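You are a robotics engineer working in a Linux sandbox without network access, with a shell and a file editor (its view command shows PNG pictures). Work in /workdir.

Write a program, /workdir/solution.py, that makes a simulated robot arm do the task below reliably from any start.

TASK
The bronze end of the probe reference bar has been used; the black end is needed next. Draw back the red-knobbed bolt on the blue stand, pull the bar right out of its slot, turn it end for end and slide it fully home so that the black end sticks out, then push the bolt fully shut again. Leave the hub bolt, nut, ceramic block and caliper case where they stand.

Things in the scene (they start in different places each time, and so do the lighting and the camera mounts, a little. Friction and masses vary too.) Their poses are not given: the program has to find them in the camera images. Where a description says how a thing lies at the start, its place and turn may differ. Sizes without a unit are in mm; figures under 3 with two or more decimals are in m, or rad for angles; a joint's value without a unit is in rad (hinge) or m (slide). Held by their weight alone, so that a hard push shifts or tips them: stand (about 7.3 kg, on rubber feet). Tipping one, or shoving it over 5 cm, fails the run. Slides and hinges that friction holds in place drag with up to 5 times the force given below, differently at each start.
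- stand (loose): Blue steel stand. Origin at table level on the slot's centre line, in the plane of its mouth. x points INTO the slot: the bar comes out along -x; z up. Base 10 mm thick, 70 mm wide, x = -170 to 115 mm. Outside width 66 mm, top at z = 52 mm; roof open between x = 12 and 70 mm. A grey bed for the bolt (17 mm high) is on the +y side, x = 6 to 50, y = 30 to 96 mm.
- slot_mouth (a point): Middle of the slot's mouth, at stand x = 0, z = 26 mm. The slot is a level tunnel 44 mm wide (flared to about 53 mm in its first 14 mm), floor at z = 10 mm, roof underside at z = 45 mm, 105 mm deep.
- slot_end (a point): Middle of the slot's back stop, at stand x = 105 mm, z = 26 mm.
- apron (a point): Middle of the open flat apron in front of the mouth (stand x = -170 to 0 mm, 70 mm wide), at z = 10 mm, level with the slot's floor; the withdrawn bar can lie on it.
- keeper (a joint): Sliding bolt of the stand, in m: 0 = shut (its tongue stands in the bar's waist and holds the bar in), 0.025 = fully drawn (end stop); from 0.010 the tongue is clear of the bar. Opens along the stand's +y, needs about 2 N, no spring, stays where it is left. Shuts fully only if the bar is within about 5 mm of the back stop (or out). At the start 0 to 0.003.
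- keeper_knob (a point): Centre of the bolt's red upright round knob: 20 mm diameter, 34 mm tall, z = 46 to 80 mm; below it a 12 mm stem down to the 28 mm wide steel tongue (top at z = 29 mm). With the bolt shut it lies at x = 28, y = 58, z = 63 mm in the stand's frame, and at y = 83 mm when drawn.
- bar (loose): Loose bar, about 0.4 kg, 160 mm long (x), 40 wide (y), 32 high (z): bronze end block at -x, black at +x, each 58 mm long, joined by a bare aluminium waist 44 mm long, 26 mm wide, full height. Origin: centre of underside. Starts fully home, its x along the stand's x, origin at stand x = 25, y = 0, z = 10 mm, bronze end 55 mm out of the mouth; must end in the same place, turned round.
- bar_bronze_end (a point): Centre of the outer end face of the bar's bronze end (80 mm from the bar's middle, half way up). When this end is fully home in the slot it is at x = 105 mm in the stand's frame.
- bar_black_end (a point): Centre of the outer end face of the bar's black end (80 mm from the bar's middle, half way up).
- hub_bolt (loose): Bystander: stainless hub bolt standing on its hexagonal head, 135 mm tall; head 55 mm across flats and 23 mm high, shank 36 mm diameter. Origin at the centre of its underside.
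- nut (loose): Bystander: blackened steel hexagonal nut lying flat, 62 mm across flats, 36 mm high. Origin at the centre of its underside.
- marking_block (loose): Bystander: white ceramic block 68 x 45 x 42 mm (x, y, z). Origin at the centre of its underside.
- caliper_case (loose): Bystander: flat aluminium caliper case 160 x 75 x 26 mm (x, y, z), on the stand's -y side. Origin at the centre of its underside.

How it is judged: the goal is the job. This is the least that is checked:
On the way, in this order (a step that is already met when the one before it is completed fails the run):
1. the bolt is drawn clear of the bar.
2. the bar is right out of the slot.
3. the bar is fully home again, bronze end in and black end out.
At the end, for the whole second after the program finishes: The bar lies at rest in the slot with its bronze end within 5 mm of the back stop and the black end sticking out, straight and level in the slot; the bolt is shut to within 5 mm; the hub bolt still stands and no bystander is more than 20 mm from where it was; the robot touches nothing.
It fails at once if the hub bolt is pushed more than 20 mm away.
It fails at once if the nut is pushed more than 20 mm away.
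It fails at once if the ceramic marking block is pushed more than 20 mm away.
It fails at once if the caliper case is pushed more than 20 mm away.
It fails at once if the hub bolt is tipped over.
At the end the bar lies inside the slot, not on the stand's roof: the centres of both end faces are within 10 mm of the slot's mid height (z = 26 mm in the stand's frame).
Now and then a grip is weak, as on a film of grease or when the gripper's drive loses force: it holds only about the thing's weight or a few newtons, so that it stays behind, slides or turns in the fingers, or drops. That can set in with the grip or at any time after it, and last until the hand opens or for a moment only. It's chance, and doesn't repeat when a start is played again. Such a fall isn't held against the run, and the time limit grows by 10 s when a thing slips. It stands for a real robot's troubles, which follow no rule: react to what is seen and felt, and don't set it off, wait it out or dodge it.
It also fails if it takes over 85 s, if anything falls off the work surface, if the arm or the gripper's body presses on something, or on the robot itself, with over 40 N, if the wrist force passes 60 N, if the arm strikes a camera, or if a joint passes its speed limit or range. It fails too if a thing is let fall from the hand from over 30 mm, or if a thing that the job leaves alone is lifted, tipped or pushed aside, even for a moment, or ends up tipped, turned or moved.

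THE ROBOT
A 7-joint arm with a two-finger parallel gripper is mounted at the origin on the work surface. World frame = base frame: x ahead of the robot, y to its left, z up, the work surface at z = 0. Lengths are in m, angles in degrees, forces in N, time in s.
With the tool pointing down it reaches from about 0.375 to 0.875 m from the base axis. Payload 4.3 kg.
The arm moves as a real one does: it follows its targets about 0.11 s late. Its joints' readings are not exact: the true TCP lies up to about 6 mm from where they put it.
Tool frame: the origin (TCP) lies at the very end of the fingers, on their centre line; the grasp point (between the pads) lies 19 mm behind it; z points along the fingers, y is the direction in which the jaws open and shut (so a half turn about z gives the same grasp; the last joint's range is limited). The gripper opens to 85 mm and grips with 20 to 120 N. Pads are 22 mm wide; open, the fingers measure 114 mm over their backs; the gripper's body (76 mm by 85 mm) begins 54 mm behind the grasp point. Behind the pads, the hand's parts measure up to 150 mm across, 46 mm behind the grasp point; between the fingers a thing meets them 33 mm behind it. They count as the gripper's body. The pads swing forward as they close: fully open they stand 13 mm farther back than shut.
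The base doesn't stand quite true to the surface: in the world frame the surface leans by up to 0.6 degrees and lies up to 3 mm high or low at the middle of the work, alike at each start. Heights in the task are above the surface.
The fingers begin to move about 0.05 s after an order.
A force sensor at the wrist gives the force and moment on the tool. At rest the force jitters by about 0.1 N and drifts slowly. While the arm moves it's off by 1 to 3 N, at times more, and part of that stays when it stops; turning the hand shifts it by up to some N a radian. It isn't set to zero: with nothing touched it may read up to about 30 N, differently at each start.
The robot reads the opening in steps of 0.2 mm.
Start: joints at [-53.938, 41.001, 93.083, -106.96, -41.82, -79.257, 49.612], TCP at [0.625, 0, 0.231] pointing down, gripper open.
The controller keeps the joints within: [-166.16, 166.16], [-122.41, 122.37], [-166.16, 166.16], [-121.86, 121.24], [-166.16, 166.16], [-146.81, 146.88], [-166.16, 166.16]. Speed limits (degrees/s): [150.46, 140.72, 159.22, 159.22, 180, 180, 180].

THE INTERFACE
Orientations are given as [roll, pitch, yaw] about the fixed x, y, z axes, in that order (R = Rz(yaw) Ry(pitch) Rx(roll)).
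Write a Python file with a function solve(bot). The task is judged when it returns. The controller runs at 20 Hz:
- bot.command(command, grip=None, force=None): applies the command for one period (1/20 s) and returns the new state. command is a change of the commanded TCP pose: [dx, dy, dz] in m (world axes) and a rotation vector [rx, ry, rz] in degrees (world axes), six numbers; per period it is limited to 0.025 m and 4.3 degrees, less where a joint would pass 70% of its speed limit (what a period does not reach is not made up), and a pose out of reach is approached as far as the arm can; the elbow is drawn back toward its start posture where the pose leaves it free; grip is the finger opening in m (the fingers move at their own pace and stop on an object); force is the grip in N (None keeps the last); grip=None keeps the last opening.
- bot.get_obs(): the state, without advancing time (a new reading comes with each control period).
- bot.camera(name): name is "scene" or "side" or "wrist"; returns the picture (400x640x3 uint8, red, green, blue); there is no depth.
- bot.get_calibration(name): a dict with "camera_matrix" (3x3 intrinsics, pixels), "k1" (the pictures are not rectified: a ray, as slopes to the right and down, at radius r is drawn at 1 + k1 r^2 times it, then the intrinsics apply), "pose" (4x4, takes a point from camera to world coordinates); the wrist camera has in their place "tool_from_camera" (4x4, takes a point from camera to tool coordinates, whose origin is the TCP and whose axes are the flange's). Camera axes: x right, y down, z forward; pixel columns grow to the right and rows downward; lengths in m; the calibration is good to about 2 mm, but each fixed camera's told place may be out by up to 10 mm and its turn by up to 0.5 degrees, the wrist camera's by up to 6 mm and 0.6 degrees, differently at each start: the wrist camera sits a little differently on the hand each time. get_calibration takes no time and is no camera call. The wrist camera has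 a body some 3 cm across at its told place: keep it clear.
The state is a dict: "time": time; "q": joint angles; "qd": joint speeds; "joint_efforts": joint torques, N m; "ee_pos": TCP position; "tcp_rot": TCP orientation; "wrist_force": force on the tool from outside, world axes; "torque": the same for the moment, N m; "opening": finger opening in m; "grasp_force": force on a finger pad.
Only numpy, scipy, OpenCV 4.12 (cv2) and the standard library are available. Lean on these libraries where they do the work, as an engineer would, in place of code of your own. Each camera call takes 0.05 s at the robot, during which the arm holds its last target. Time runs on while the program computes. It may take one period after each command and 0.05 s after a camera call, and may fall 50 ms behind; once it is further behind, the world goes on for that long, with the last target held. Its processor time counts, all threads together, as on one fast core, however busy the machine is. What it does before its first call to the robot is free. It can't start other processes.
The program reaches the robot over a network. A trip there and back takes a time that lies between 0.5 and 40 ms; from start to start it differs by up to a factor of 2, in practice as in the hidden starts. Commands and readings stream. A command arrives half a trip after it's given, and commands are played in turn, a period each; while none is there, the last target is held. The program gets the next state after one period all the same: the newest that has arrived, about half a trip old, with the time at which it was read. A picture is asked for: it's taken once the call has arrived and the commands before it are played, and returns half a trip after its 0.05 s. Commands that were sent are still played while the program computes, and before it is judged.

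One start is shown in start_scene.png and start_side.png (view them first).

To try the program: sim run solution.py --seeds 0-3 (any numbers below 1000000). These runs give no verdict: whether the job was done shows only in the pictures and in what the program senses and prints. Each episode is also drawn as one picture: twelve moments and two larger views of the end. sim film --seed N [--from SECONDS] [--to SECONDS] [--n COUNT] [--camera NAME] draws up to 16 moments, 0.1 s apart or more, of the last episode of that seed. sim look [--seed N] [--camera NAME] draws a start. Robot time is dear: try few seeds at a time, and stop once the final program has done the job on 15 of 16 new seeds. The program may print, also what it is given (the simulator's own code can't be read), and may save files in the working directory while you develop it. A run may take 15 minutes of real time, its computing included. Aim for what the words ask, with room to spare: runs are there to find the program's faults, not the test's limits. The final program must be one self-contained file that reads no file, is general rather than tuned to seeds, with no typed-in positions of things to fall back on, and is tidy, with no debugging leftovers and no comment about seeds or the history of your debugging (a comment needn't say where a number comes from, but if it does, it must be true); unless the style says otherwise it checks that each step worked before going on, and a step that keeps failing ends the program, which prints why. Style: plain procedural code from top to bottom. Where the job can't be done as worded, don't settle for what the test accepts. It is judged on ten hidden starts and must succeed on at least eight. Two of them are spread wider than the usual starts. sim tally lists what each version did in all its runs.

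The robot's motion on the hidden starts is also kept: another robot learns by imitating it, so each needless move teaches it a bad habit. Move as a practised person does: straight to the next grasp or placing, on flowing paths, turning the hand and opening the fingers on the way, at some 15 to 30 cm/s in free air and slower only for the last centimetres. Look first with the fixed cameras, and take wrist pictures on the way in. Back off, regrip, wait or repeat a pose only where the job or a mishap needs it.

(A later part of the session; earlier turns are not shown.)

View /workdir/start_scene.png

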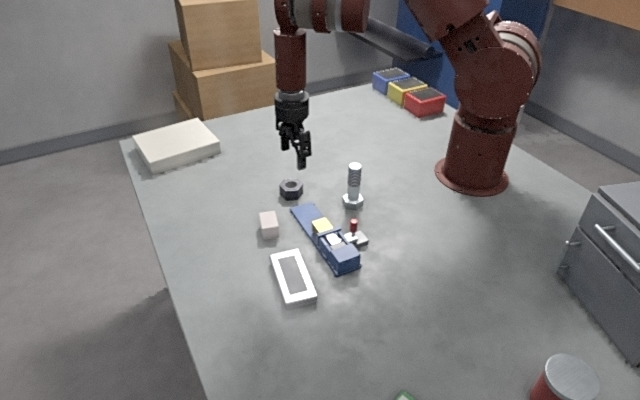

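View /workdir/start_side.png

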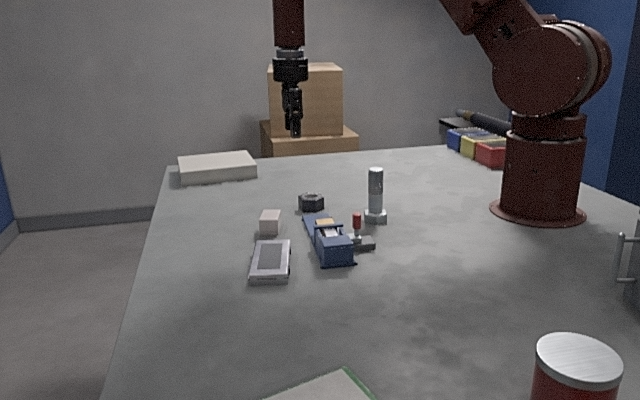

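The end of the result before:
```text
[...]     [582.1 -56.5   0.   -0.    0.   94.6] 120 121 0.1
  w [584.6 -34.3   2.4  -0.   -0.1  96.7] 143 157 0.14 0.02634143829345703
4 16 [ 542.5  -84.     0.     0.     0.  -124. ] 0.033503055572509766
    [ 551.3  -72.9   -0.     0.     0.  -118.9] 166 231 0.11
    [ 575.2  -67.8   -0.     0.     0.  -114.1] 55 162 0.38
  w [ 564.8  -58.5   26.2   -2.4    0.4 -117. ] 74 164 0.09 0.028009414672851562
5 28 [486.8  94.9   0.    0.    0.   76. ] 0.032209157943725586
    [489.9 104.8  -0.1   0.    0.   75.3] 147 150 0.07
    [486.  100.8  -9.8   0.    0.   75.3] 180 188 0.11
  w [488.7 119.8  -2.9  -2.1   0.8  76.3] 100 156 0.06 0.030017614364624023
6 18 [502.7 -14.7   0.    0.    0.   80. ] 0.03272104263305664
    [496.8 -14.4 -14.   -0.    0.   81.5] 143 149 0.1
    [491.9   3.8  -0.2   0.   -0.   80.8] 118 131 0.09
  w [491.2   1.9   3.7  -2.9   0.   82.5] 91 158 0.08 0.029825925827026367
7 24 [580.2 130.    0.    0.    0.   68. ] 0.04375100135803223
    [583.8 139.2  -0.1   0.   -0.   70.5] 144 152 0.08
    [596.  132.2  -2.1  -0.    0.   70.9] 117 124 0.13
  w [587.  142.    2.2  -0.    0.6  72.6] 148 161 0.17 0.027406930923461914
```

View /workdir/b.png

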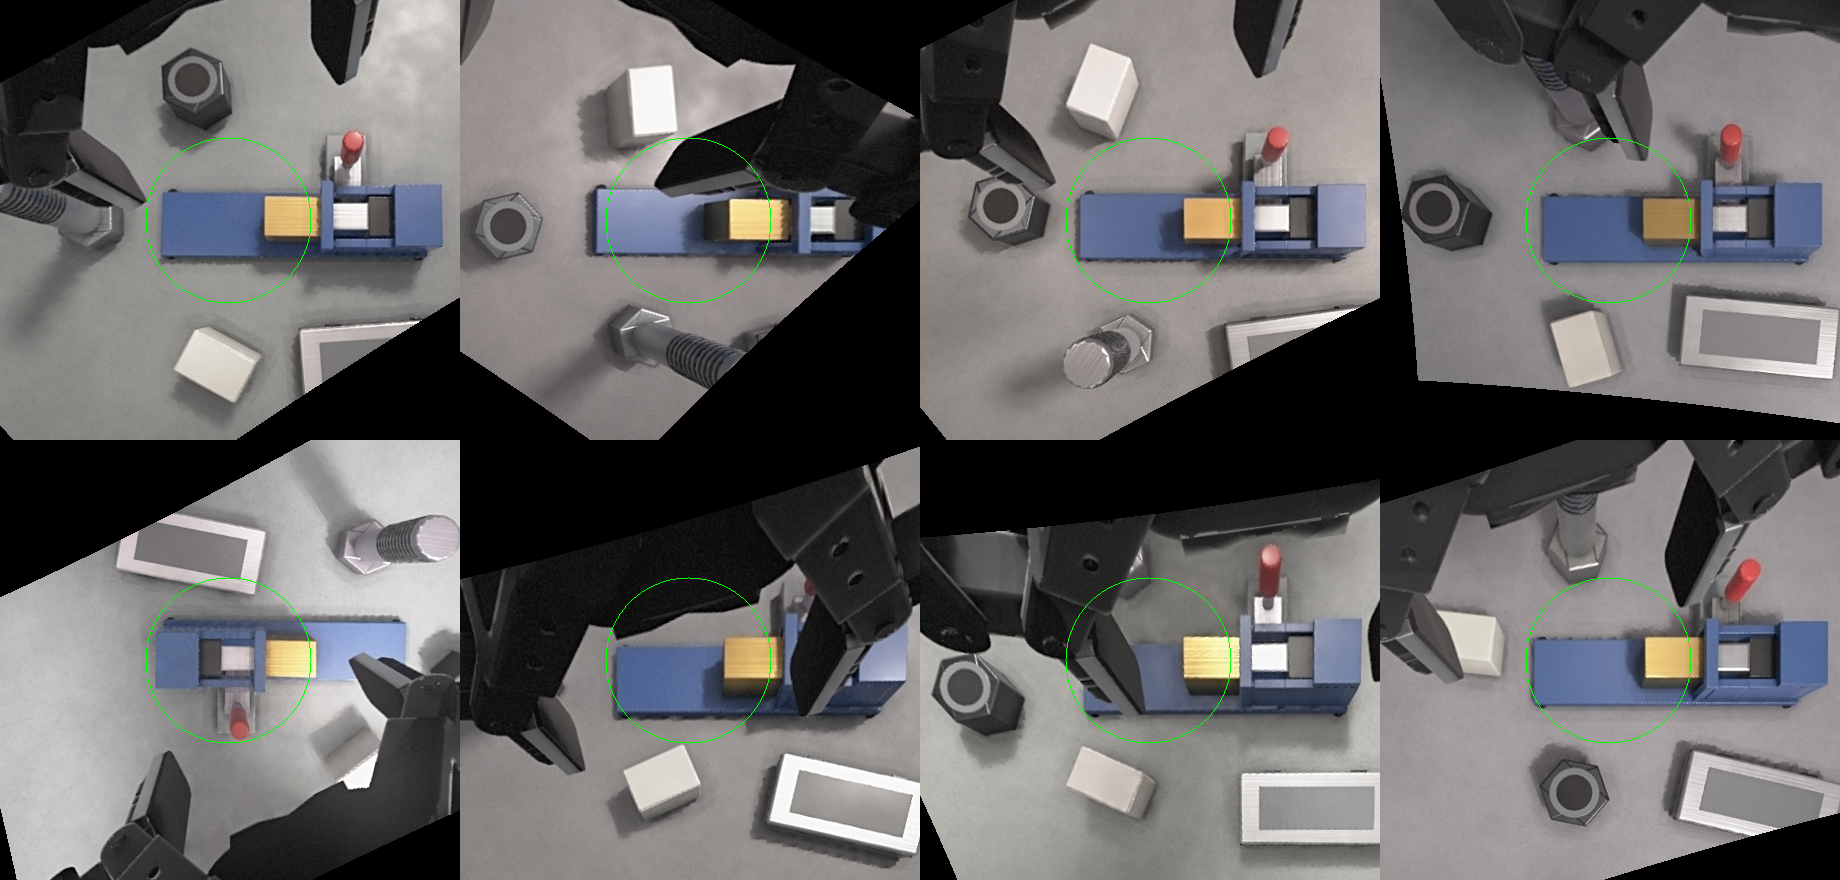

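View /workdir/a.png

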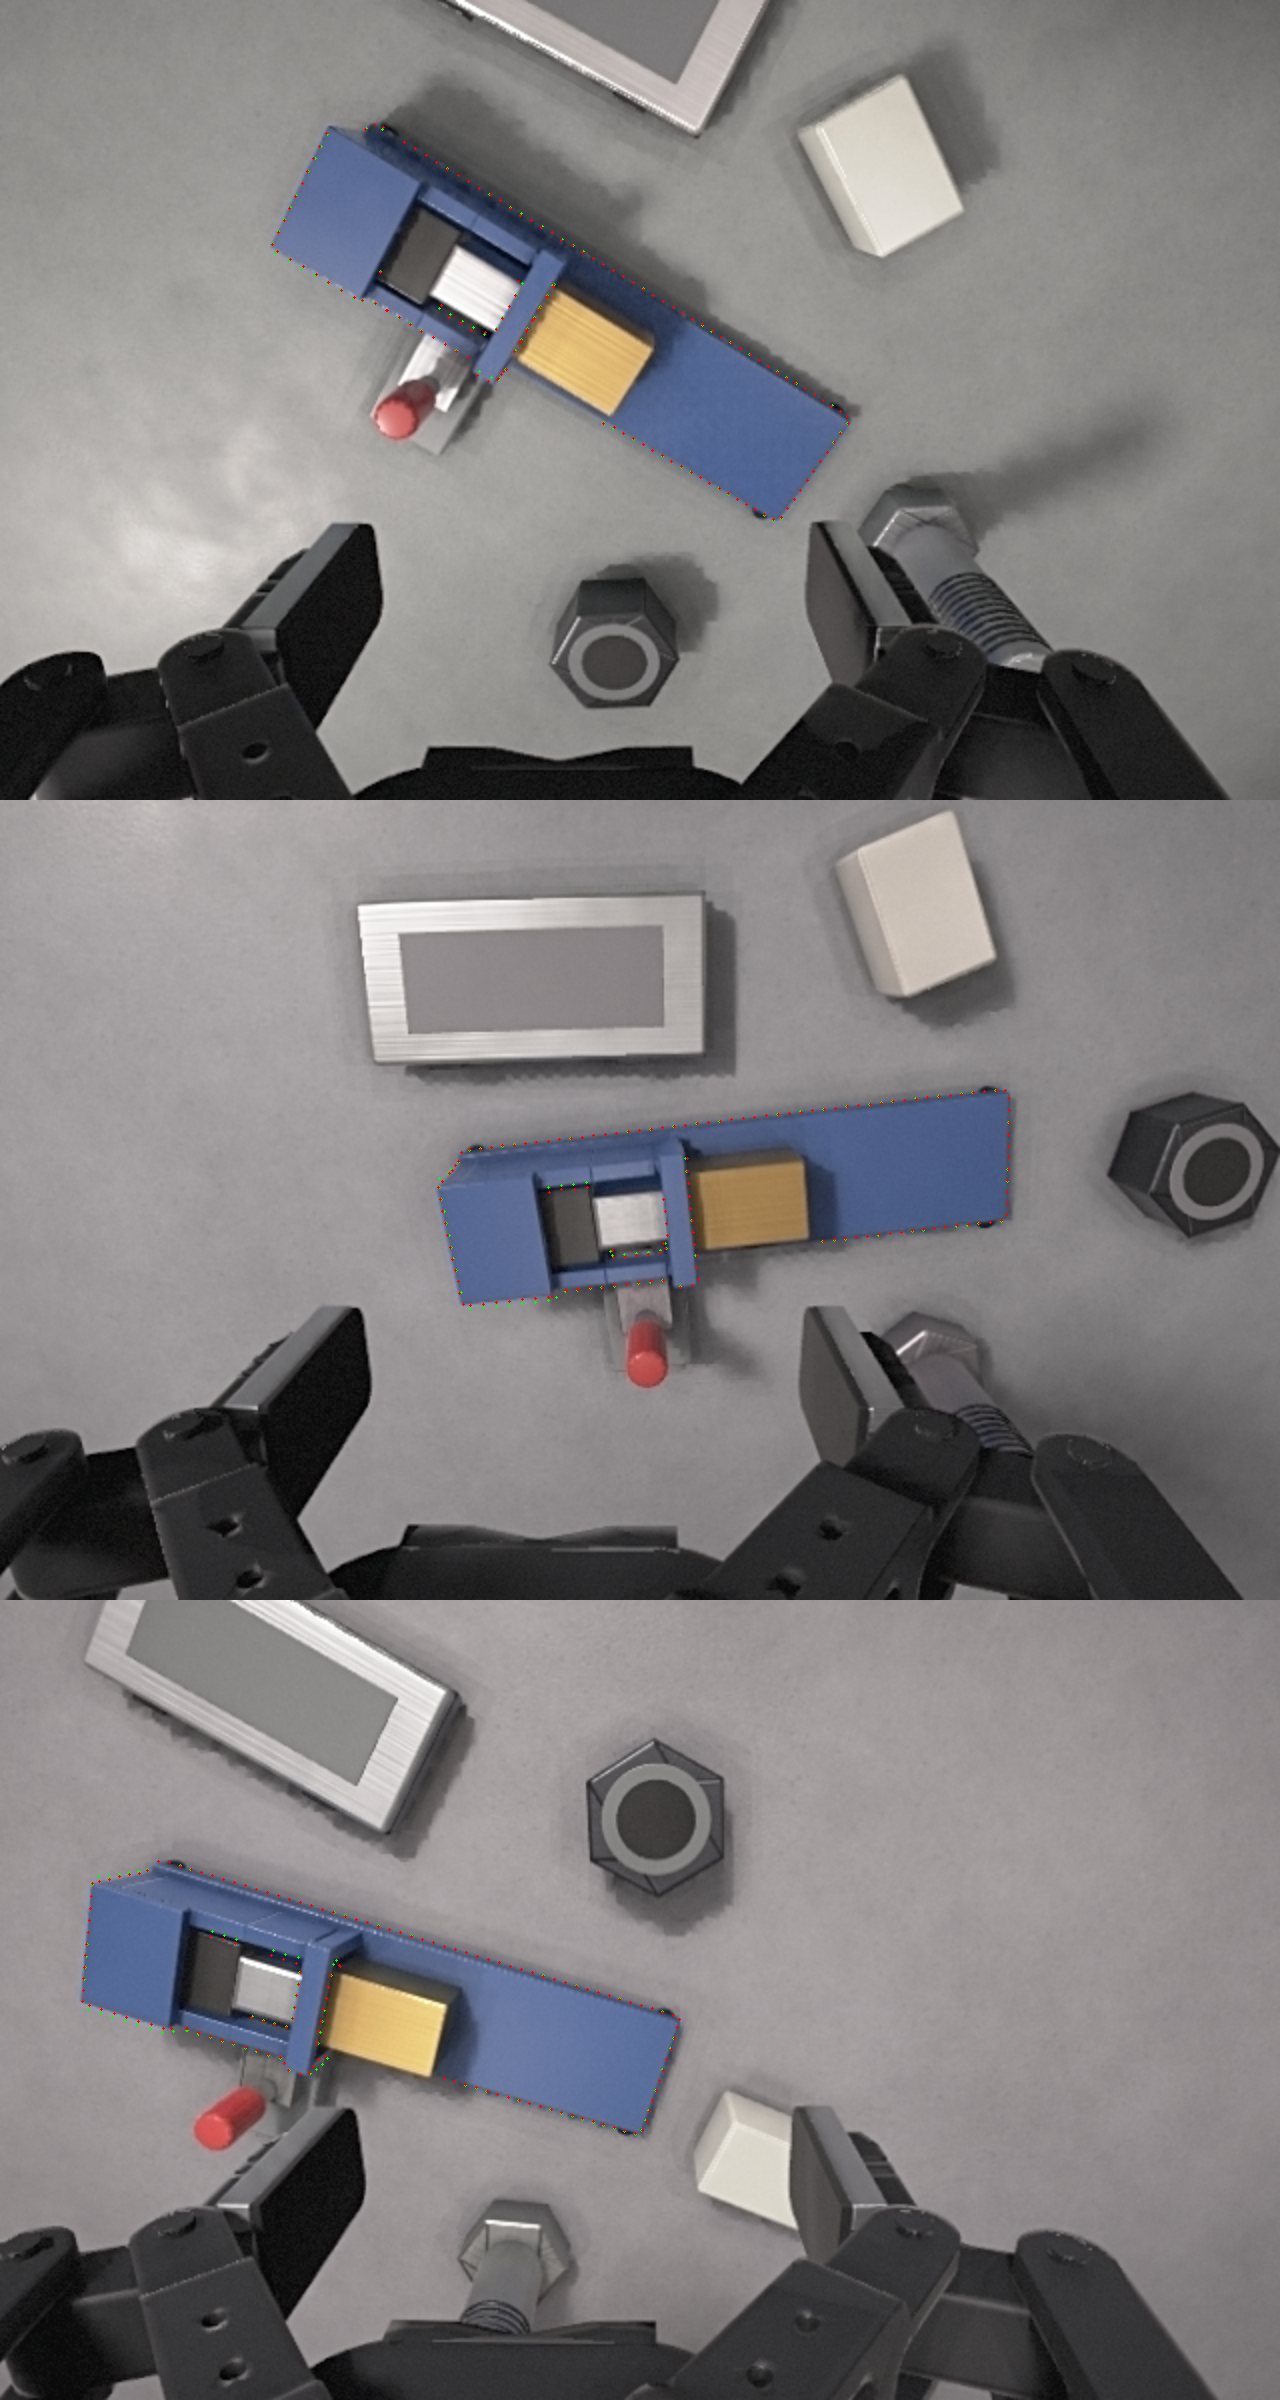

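```bash
cd /workdir; mkdir -p e; cat > exp1.py <<'E'
import numpy as np, pickle, os
from scipy.spatial.transform import Rotation as Rot
def solve(bot):
    L=[];P=[];o=bot.get_obs();cur=np.r_[o['ee_pos'],0.]
    def pic(tag):
        a=bot.get_obs();im=bot.camera('wrist');P.append((tag,a,im,bot.get_obs()))
    def go(t,grip=None,hold=6,moving=False):
        nonlocal cur
        t=np.array(t,float);n=int(max(np.linalg.norm(t[:3]-cur[:3])/.25,abs(t[3]-cur[3])/52,.3)*20)+1;s0=cur.copy()
        for i in range(1,n+hold+1):
            u=min(i/n,1);x=s0+(t-s0)*(3*u*u-2*u**3);d=x-cur;cur=x
            L.append((x,grip,bot.command([*d[:3],0,0,d[3]],grip=grip)))
            if moving and i==n//2:pic('mov')
        if hold:pic('still')
    F={n:(bot.camera(n),bot.get_calibration(n)) for n in('scene','side','wrist')}
    pic('still')
    go([.6,-.08,.17,0],moving=True)
    go([.55,-.05,.17,95],grip=.06,moving=True)
    go([.6,-.15,.17,150],grip=.04)
    go([.6,-.05,.17,-60],grip=.02)
    go([.6,-.1,.17,-100],grip=0.)
    go([.6,-.1,.17,-150],grip=.085,hold=20)
    go([.45,.15,.17,-60],hold=20)
    go([.75,.1,.17,-60],hold=20)
    go([.45,-.2,.17,-60],hold=20)
    pickle.dump((L,P,F),open(f'/workdir/e/x{len(os.listdir("/workdir/e"))}.pkl','wb'))
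E
sim run exp1.py --seeds 3; python3 -c "
import pickle,numpy as np
np.set_printoptions(precision=3,suppress=True,linewidth=200)
L,P,F=pickle.load(open('e/x0.pkl','rb'))
for t,a,im,b in P: print(t,round(a['time'],3),round(b['time'],3),a['q'].round(1),a['ee_pos'],a['tcp_rot'].round(2),a['wrist_force'].round(1),a['torque'],a['opening'])
for x,g,o in L[:70]: print(round(o['time'],3),x,o['ee_pos'],o['tcp_rot'].round(1),o['wrist_force'].round(1),o['torque'],g,round(o['opening'],4))
"
```

```text
seed 3: ran (21.72 s)
  peaks (forces smoothed over 0.04 s; joint_speed as a share of its limit): {'wrist_N': 2.1, 'joint_speed': 0.58}
seed 3 drawn, picture: /workdir/pics/film_9_3.png
1 run
still 0.183 0.25 [ -53.9   41.    93.1 -107.   -41.8  -79.3   49.6] [0.625 0.    0.231] [-179.98    0.04    0.  ] [ 2.9 -0.2  0.2] [ 0.006 -0.036  0.015] 0.085352
mov 0.45 0.517 [ -54.4   41.    93.1 -107.3  -42.   -78.8   49.3] [ 0.625 -0.004  0.229] [-179.92   -0.17    0.07] [2.9 1.1 1.1] [ 0.086 -0.069  0.015] 0.085352
still 1.067 1.133 [ -61.8   44.3   90.8 -114.7  -46.6  -73.4   46.6] [ 0.597 -0.083  0.167] [179.97   0.39  -0.2 ] [ 2.9  0.2 -0.3] [ 0.016 -0.032  0.027] 0.085352
mov 2.033 2.1 [ -64.2   47.3   98.8 -118.1  -48.4  -76.7   15.9] [ 0.586 -0.064  0.174] [179.95  -0.59  36.64] [1.1 0.5 0.7] [-0.005 -0.022 -0.004] 0.059927999999999995
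still 3.35 3.408 [ -59.5   31.7   84.5 -121.6  -37.2  -60.6  -50.8] [ 0.553 -0.049  0.172] [179.71   0.13  95.2 ] [ 1.4 -0.5 -0.1] [ 0.005 -0.012 -0.018] 0.059927999999999995
still 4.808 4.875 [ -67.3   46.8   91.8 -112.6  -48.4  -76.  -109.5] [ 0.598 -0.148  0.168] [179.89  -0.32 150.11] [ 1.2 -0.7 -0.5] [-0.008 -0.031  0.005] 0.039952
still 9.225 9.292 [ -40.8   30.3   57.9 -108.6  -30.3  -57.9   90.4] [ 0.601 -0.05   0.172] [-179.86   -0.09  -60.01] [ 2.9 -0.8 -0.1] [-0.019 -0.033  0.015] 0.019976
still 10.392 10.458 [ -44.5   30.9   56.7 -107.1  -30.3  -58.3  125.1] [ 0.603 -0.099  0.172] [-179.73    0.13  -99.98] [ 3.1 -0.8 -0. ] [-0.018 -0.048  0.03 ] 0.0
still 12.458 12.525 [ -31.5   29.8   37.9 -102.   -21.7  -55.6  165.3] [ 0.6   -0.101  0.17 ] [ 179.99    0.   -150.09] [ 2.  -1.7 -0. ] [-0.043 -0.035  0.017] 0.084898
still 15.275 15.333 [  -2.5   17.    33.7 -121.6  -13.3  -44.9   99.6] [0.45 0.15 0.17] [-179.99   -0.    -60.03] [ 2.9 -1.   0.1] [ 0.003 -0.032  0.024] 0.084898
still 17.583 17.65 [-21.8  48.4  61.2 -79.2 -42.3 -76.8 100.3] [0.75 0.1  0.17] [179.99   0.01 -60.  ] [ 3.  -0.9  0. ] [-0.011 -0.031  0.037] 0.084898
still 20.35 20.417 [ -52.    18.1   43.2 -121.6  -17.1  -46.3   61.6] [ 0.45  -0.199  0.17 ] [-179.99    0.01  -59.91] [ 2.8 -0.7 -0.1] [-0.021 -0.035  0.023] 0.084898
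0.3 [ 0.624 -0.003  0.229  0.   ] [ 0.625 -0.     0.231] [-180.    0.    0.] [2.8 0.1 0.1] [ 0.009 -0.031 -0.001] None 0.0854
0.35 [ 0.622 -0.01   0.223  0.   ] [ 0.625 -0.     0.231] [180.   0.  -0.] [2.8 0.2 0.2] [ 0.01  -0.054  0.003] None 0.0854
0.4 [ 0.618 -0.021  0.215  0.   ] [ 0.625 -0.001  0.231] [-180.    0.   -0.] [2.8 0.9 0.6] [ 0.07  -0.038  0.004] None 0.0854
0.45 [ 0.614 -0.033  0.206  0.   ] [ 0.625 -0.004  0.229] [-179.9   -0.2    0.1] [2.9 1.1 1.1] [ 0.086 -0.069  0.015] None 0.0854
0.567 [ 0.61  -0.047  0.195  0.   ] [ 0.62  -0.023  0.215] [-180.    -0.6    0.2] [2.9 0.5 0.7] [-0.034 -0.068  0.013] None 0.0854
0.617 [ 0.606 -0.059  0.186  0.   ] [ 0.615 -0.033  0.208] [179.8  -0.3   0.2] [2.1 0.3 1.6] [ 0.001 -0.004  0.005] None 0.0854
0.667 [ 0.603 -0.07   0.178  0.   ] [ 0.611 -0.043  0.2  ] [179.8  -0.    0.2] [2.6 1.2 0.7] [0.027 0.003 0.   ] None 0.0854
0.717 [ 0.601 -0.077  0.172  0.   ] [ 0.608 -0.053  0.192] [179.9  -0.    0.1] [2.3 2.  0.6] [ 0.02  -0.037  0.01 ] None 0.0854
0.767 [ 0.6  -0.08  0.17  0.  ] [ 0.605 -0.064  0.184] [179.9  -0.1   0. ] [ 2.5 -0.5 -1.1] [-0.023 -0.051 -0.002] None 0.0854
0.817 [ 0.6  -0.08  0.17  0.  ] [ 0.602 -0.075  0.176] [179.9   0.   -0.1] [ 3.   0.1 -1.9] [-0.087 -0.027  0.011] None 0.0854
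0.867 [ 0.6  -0.08  0.17  0.  ] [ 0.598 -0.082  0.17 ] [179.9   0.2  -0.3] [ 3.3 -0.6 -1.7] [-0.138  0.006  0.009] None 0.0854
0.917 [ 0.6  -0.08  0.17  0.  ] [ 0.596 -0.085  0.167] [179.9   0.4  -0.4] [ 1.6 -0.7 -1.4] [-0.087  0.019 -0.005] None 0.0854
0.967 [ 0.6  -0.08  0.17  0.  ] [ 0.596 -0.085  0.167] [180.    0.5  -0.4] [2.9 0.2 0.1] [ 0.005 -0.056  0.011] None 0.0854
1.017 [ 0.6  -0.08  0.17  0.  ] [ 0.596 -0.084  0.167] [180.    0.5  -0.3] [2.9 0.2 0.1] [-0.011 -0.042  0.012] None 0.0854
1.067 [ 0.6  -0.08  0.17  0.  ] [ 0.597 -0.083  0.167] [180.    0.4  -0.2] [ 2.9  0.2 -0.3] [ 0.016 -0.032  0.027] None 0.0854
1.183 [ 0.6   -0.08   0.17   0.204] [ 0.598 -0.081  0.169] [179.9   0.2  -0. ] [ 3.  -0.3 -0.2] [ 0.001 -0.028 -0.006] 0.06 0.0854
1.233 [ 0.6   -0.08   0.17   0.803] [ 0.599 -0.081  0.17 ] [179.9   0.1   0. ] [2.6 0.1 0.2] [ 0.009 -0.049  0.003] 0.06 0.0819
1.283 [ 0.599 -0.079  0.17   1.772] [ 0.6  -0.08  0.17] [180.    0.1   0.3] [ 3.1 -0.1  0. ] [-0.005 -0.04   0.008] 0.06 0.0754
1.333 [ 0.598 -0.079  0.17   3.091] [ 0.6   -0.079  0.17 ] [180.   -0.    0.8] [ 2.8 -0.5  0.2] [-0.016 -0.037  0.012] 0.06 0.0686
1.383 [ 0.598 -0.079  0.17   4.736] [ 0.601 -0.078  0.171] [-180.    -0.1    1.6] [ 2.3 -0.4  0.2] [-0.008 -0.025  0.014] 0.06 0.0615
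1.433 [ 0.596 -0.078  0.17   6.684] [ 0.602 -0.076  0.172] [-179.9   -0.3    2.8] [3.2 0.2 0.6] [ 0.006 -0.038 -0.007] 0.06 0.0602
1.483 [ 0.595 -0.077  0.17   8.914] [ 0.603 -0.075  0.174] [-179.8   -0.6    4.3] [ 3.6 -0.  -0.2] [ 0.004 -0.051  0.013] 0.06 0.0599
1.533 [ 0.594 -0.076  0.17  11.403] [ 0.603 -0.073  0.175] [-179.8   -0.7    6.1] [ 2.9 -0.8  0.2] [-0.007 -0.046  0.004] 0.06 0.0599
1.583 [ 0.593 -0.076  0.17  14.128] [ 0.602 -0.073  0.175] [-179.9   -0.7    8.3] [ 2.2 -0.5  0.8] [-0.008 -0.049  0.015] 0.06 0.0599
1.633 [ 0.591 -0.075  0.17  17.067] [ 0.601 -0.072  0.175] [-179.9   -0.6   10.7] [ 2.3 -0.7  0.5] [-0.02  -0.048 -0.003] 0.06 0.0599
1.683 [ 0.589 -0.074  0.17  20.197] [ 0.599 -0.071  0.174] [-179.9   -0.6   13.3] [3.9 0.2 0.7] [-0.005 -0.017 -0.001] 0.06 0.0599
1.733 [ 0.588 -0.073  0.17  23.496] [ 0.597 -0.07   0.174] [-179.9   -0.6   16.2] [ 4.  -0.7  0.9] [-0.003 -0.034  0.009] 0.06 0.0599
1.783 [ 0.586 -0.071  0.17  26.942] [ 0.595 -0.069  0.174] [-179.9   -0.6   19.2] [ 2.9 -0.  -0.1] [-0.002 -0.019 -0.002] 0.06 0.0599
1.833 [ 0.584 -0.07   0.17  30.511] [ 0.594 -0.068  0.174] [-180.    -0.6   22.4] [ 2.6 -1.4  0.5] [-0.017 -0.032 -0.008] 0.06 0.0599
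1.883 [ 0.582 -0.069  0.17  34.181] [ 0.592 -0.067  0.174] [-180.    -0.6   25.8] [ 2.5 -0.8 -1.3] [ 0.    -0.018 -0.   ] 0.06 0.0599
1.933 [ 0.58  -0.068  0.17  37.93 ] [ 0.59  -0.066  0.174] [180.   -0.6  29.3] [ 2.9 -1.2  0. ] [-0.013 -0.036 -0.009] 0.06 0.0599
1.983 [ 0.578 -0.067  0.17  41.736] [ 0.588 -0.065  0.174] [180.   -0.6  32.9] [ 3.1 -0.2  0.4] [-0.022 -0.021 -0.01 ] 0.06 0.0599
2.033 [ 0.576 -0.066  0.17  45.575] [ 0.586 -0.064  0.174] [179.9  -0.6  36.6] [1.1 0.5 0.7] [-0.005 -0.022 -0.004] 0.06 0.0599
2.15 [ 0.574 -0.064  0.17  49.425] [ 0.582 -0.061  0.174] [179.9  -0.6  44.1] [1.4 0.4 0.6] [ 0.002 -0.004 -0.021] 0.06 0.0599
2.2 [ 0.572 -0.063  0.17  53.264] [ 0.581 -0.06   0.173] [179.9  -0.6  45.9] [ 2.3  0.6 -0. ] [ 0.013 -0.015 -0.019] 0.06 0.0599
2.25 [ 0.57  -0.062  0.17  57.07 ] [ 0.579 -0.059  0.173] [179.9  -0.6  48.8] [2.9 0.4 0.6] [ 0.006 -0.035 -0.007] 0.06 0.0599
2.3 [ 0.568 -0.061  0.17  60.819] [ 0.578 -0.059  0.173] [179.9  -0.6  52.1] [ 3.5 -0.5 -0. ] [-0.008 -0.035 -0.018] 0.06 0.0599
2.35 [ 0.566 -0.06   0.17  64.489] [ 0.576 -0.058  0.173] [179.8  -0.5  55.7] [2.6 0.8 0.1] [-0.007 -0.031 -0.016] 0.06 0.0599
2.4 [ 0.564 -0.059  0.17  68.058] [ 0.574 -0.057  0.174] [179.7  -0.5  59.5] [2. 0. 2.] [ 0.039 -0.026 -0.026] 0.06 0.0599
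2.45 [ 0.562 -0.057  0.17  71.504] [ 0.573 -0.056  0.173] [179.6  -0.4  63.4] [ 1.3 -1.   1.1] [-0.024 -0.011 -0.012] 0.06 0.0599
2.5 [ 0.561 -0.056  0.17  74.803] [ 0.571 -0.054  0.173] [179.6  -0.6  67.4] [ 1.6 -0.8  0.2] [ 0.009 -0.011 -0.007] 0.06 0.0599
2.55 [ 0.559 -0.055  0.17  77.933] [ 0.57  -0.05   0.172] [179.7  -1.2  71.2] [0.9 0.2 0.7] [ 0.029 -0.02  -0.012] 0.06 0.0599
2.6 [ 0.557 -0.054  0.17  80.872] [ 0.568 -0.047  0.171] [179.8  -1.5  74.4] [ 2.1  1.2 -1.1] [ 0.072 -0.021 -0.007] 0.06 0.0599
2.65 [ 0.556 -0.054  0.17  83.597] [ 0.565 -0.049  0.171] [179.8  -1.3  77.1] [ 3.   1.4 -1.6] [ 0.032 -0.031 -0.003] 0.06 0.0599
2.7 [ 0.555 -0.053  0.17  86.086] [ 0.563 -0.053  0.172] [179.7  -0.6  79.7] [ 2.3  0.1 -1.5] [-0.032 -0.013 -0.019] 0.06 0.0599
2.75 [ 0.554 -0.052  0.17  88.316] [ 0.561 -0.056  0.173] [179.6   0.1  82.2] [ 2.  -0.9  0.2] [-0.061  0.016 -0.008] 0.06 0.0599
2.8 [ 0.552 -0.051  0.17  90.264] [ 0.56  -0.057  0.175] [179.4   0.6  84.8] [ 1.7 -1.1 -0.1] [-0.049  0.004 -0.02 ] 0.06 0.0599
2.85 [ 0.552 -0.051  0.17  91.909] [ 0.559 -0.056  0.176] [179.3   0.7  87.2] [ 2.3 -0.6  0.4] [-0.01  -0.018 -0.021] 0.06 0.0599
2.9 [ 0.551 -0.051  0.17  93.228] [ 0.559 -0.054  0.176] [179.2   0.7  89.4] [ 0.9  0.1 -0.8] [ 0.021 -0.024 -0.01 ] 0.06 0.0599
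2.95 [ 0.55  -0.05   0.17  94.197] [ 0.558 -0.052  0.176] [179.3   0.5  91.2] [ 1.1 -0.3 -0.3] [ 0.031  0.004 -0.003] 0.06 0.0599
3.0 [ 0.55  -0.05   0.17  94.796] [ 0.557 -0.05   0.175] [179.3   0.4  92.7] [ 1.3 -0.  -0.2] [ 0.022  0.001 -0.033] 0.06 0.0599
3.05 [ 0.55 -0.05  0.17 95.  ] [ 0.556 -0.05   0.175] [179.4   0.3  93.8] [ 1.3 -0.5 -0. ] [ 0.022 -0.003 -0.007] 0.06 0.0599
3.1 [ 0.55 -0.05  0.17 95.  ] [ 0.556 -0.049  0.174] [179.4   0.3  94.5] [ 0.7 -0.3 -0.2] [-0.005  0.006 -0.009] 0.06 0.0599
3.15 [ 0.55 -0.05  0.17 95.  ] [ 0.555 -0.049  0.174] [179.5   0.2  94.9] [ 1.3 -0.1  0.1] [ 0.011 -0.015 -0.002] 0.06 0.0599
3.2 [ 0.55 -0.05  0.17 95.  ] [ 0.555 -0.049  0.174] [179.5   0.2  95. ] [ 1.5 -0.8 -0. ] [-0.045 -0.017 -0.038] 0.06 0.0599
3.25 [ 0.55 -0.05  0.17 95.  ] [ 0.554 -0.049  0.173] [179.6   0.2  95.1] [ 1.8 -0.6 -0. ] [-0.001 -0.011 -0.011] 0.06 0.0599
3.3 [ 0.55 -0.05  0.17 95.  ] [ 0.553 -0.049  0.173] [179.6   0.1  95.2] [ 1.7 -0.4  0.1] [-0.001 -0.011 -0.015] 0.06 0.0599
3.35 [ 0.55 -0.05  0.17 95.  ] [ 0.553 -0.049  0.172] [179.7   0.1  95.2] [ 1.4 -0.5 -0.1] [ 0.005 -0.012 -0.018] 0.06 0.0599
3.458 [ 0.55  -0.051  0.17  95.331] [ 0.552 -0.048  0.172] [179.8   0.1  95.2] [ 1.3 -0.2  0. ] [ 0.005 -0.009 -0.006] 0.04 0.0599
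3.508 [ 0.551 -0.052  0.17  96.281] [ 0.551 -0.048  0.171] [179.9   0.   95.3] [ 1.4 -0.1  0.2] [-0.012 -0.014 -0.02 ] 0.04 0.0565
3.558 [ 0.553 -0.055  0.17  97.789] [ 0.551 -0.048  0.171] [179.9  -0.   95.7] [1.3 0.2 0.5] [ 0.031 -0.019 -0.012] 0.04 0.0493
3.608 [ 0.554 -0.059  0.17  99.793] [ 0.551 -0.049  0.17 ] [179.9  -0.1  96.4] [1.5 0.5 0.4] [ 0.052 -0.037 -0.015] 0.04 0.0418
3.658 [  0.557  -0.063   0.17  102.231] [ 0.55  -0.051  0.169] [-179.9   -0.2   97.6] [1.8 0.3 0.4] [ 0.051 -0.011 -0.005] 0.04 0.04
3.708 [  0.559  -0.068   0.17  105.041] [ 0.55  -0.055  0.168] [-179.7   -0.2   99.4] [1.4 0.6 0. ] [ 0.024  0.007 -0.022] 0.04 0.04
3.758 [  0.562  -0.074   0.17  108.161] [ 0.55  -0.059  0.167] [-179.5   -0.1  101.8] [0.9 0.1 0.2] [ 0.005  0.015 -0.018] 0.04 0.04
3.808 [  0.565  -0.08    0.17  111.529] [ 0.552 -0.064  0.167] [-179.5   -0.1  104.5] [2.2 0.8 0.1] [ 0.014 -0.009 -0.016] 0.04 0.04
3.858 [  0.568  -0.087   0.17  115.083] [ 0.556 -0.069  0.167] [-179.6   -0.1  107.5] [ 1.   0.9 -0.6] [ 0.017 -0.018  0.001] 0.04 0.04
3.908 [  0.572  -0.093   0.17  118.76 ] [ 0.559 -0.075  0.167] [-179.7   -0.2  110.7] [1.8 1.  0.8] [ 0.019 -0.014 -0.01 ] 0.04 0.04
3.958 [  0.575  -0.1     0.17  122.5  ] [ 0.563 -0.081  0.167] [-179.7   -0.3  114.1] [ 1.3 -0.9  0.8] [ 0.02  -0.034 -0.031] 0.04 0.04
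4.008 [  0.578  -0.107   0.17  126.24 ] [ 0.566 -0.088  0.167] [-179.8   -0.3  117.7] [ 1.8 -1.2  0.8] [-0.001 -0.011 -0.016] 0.04 0.04
```

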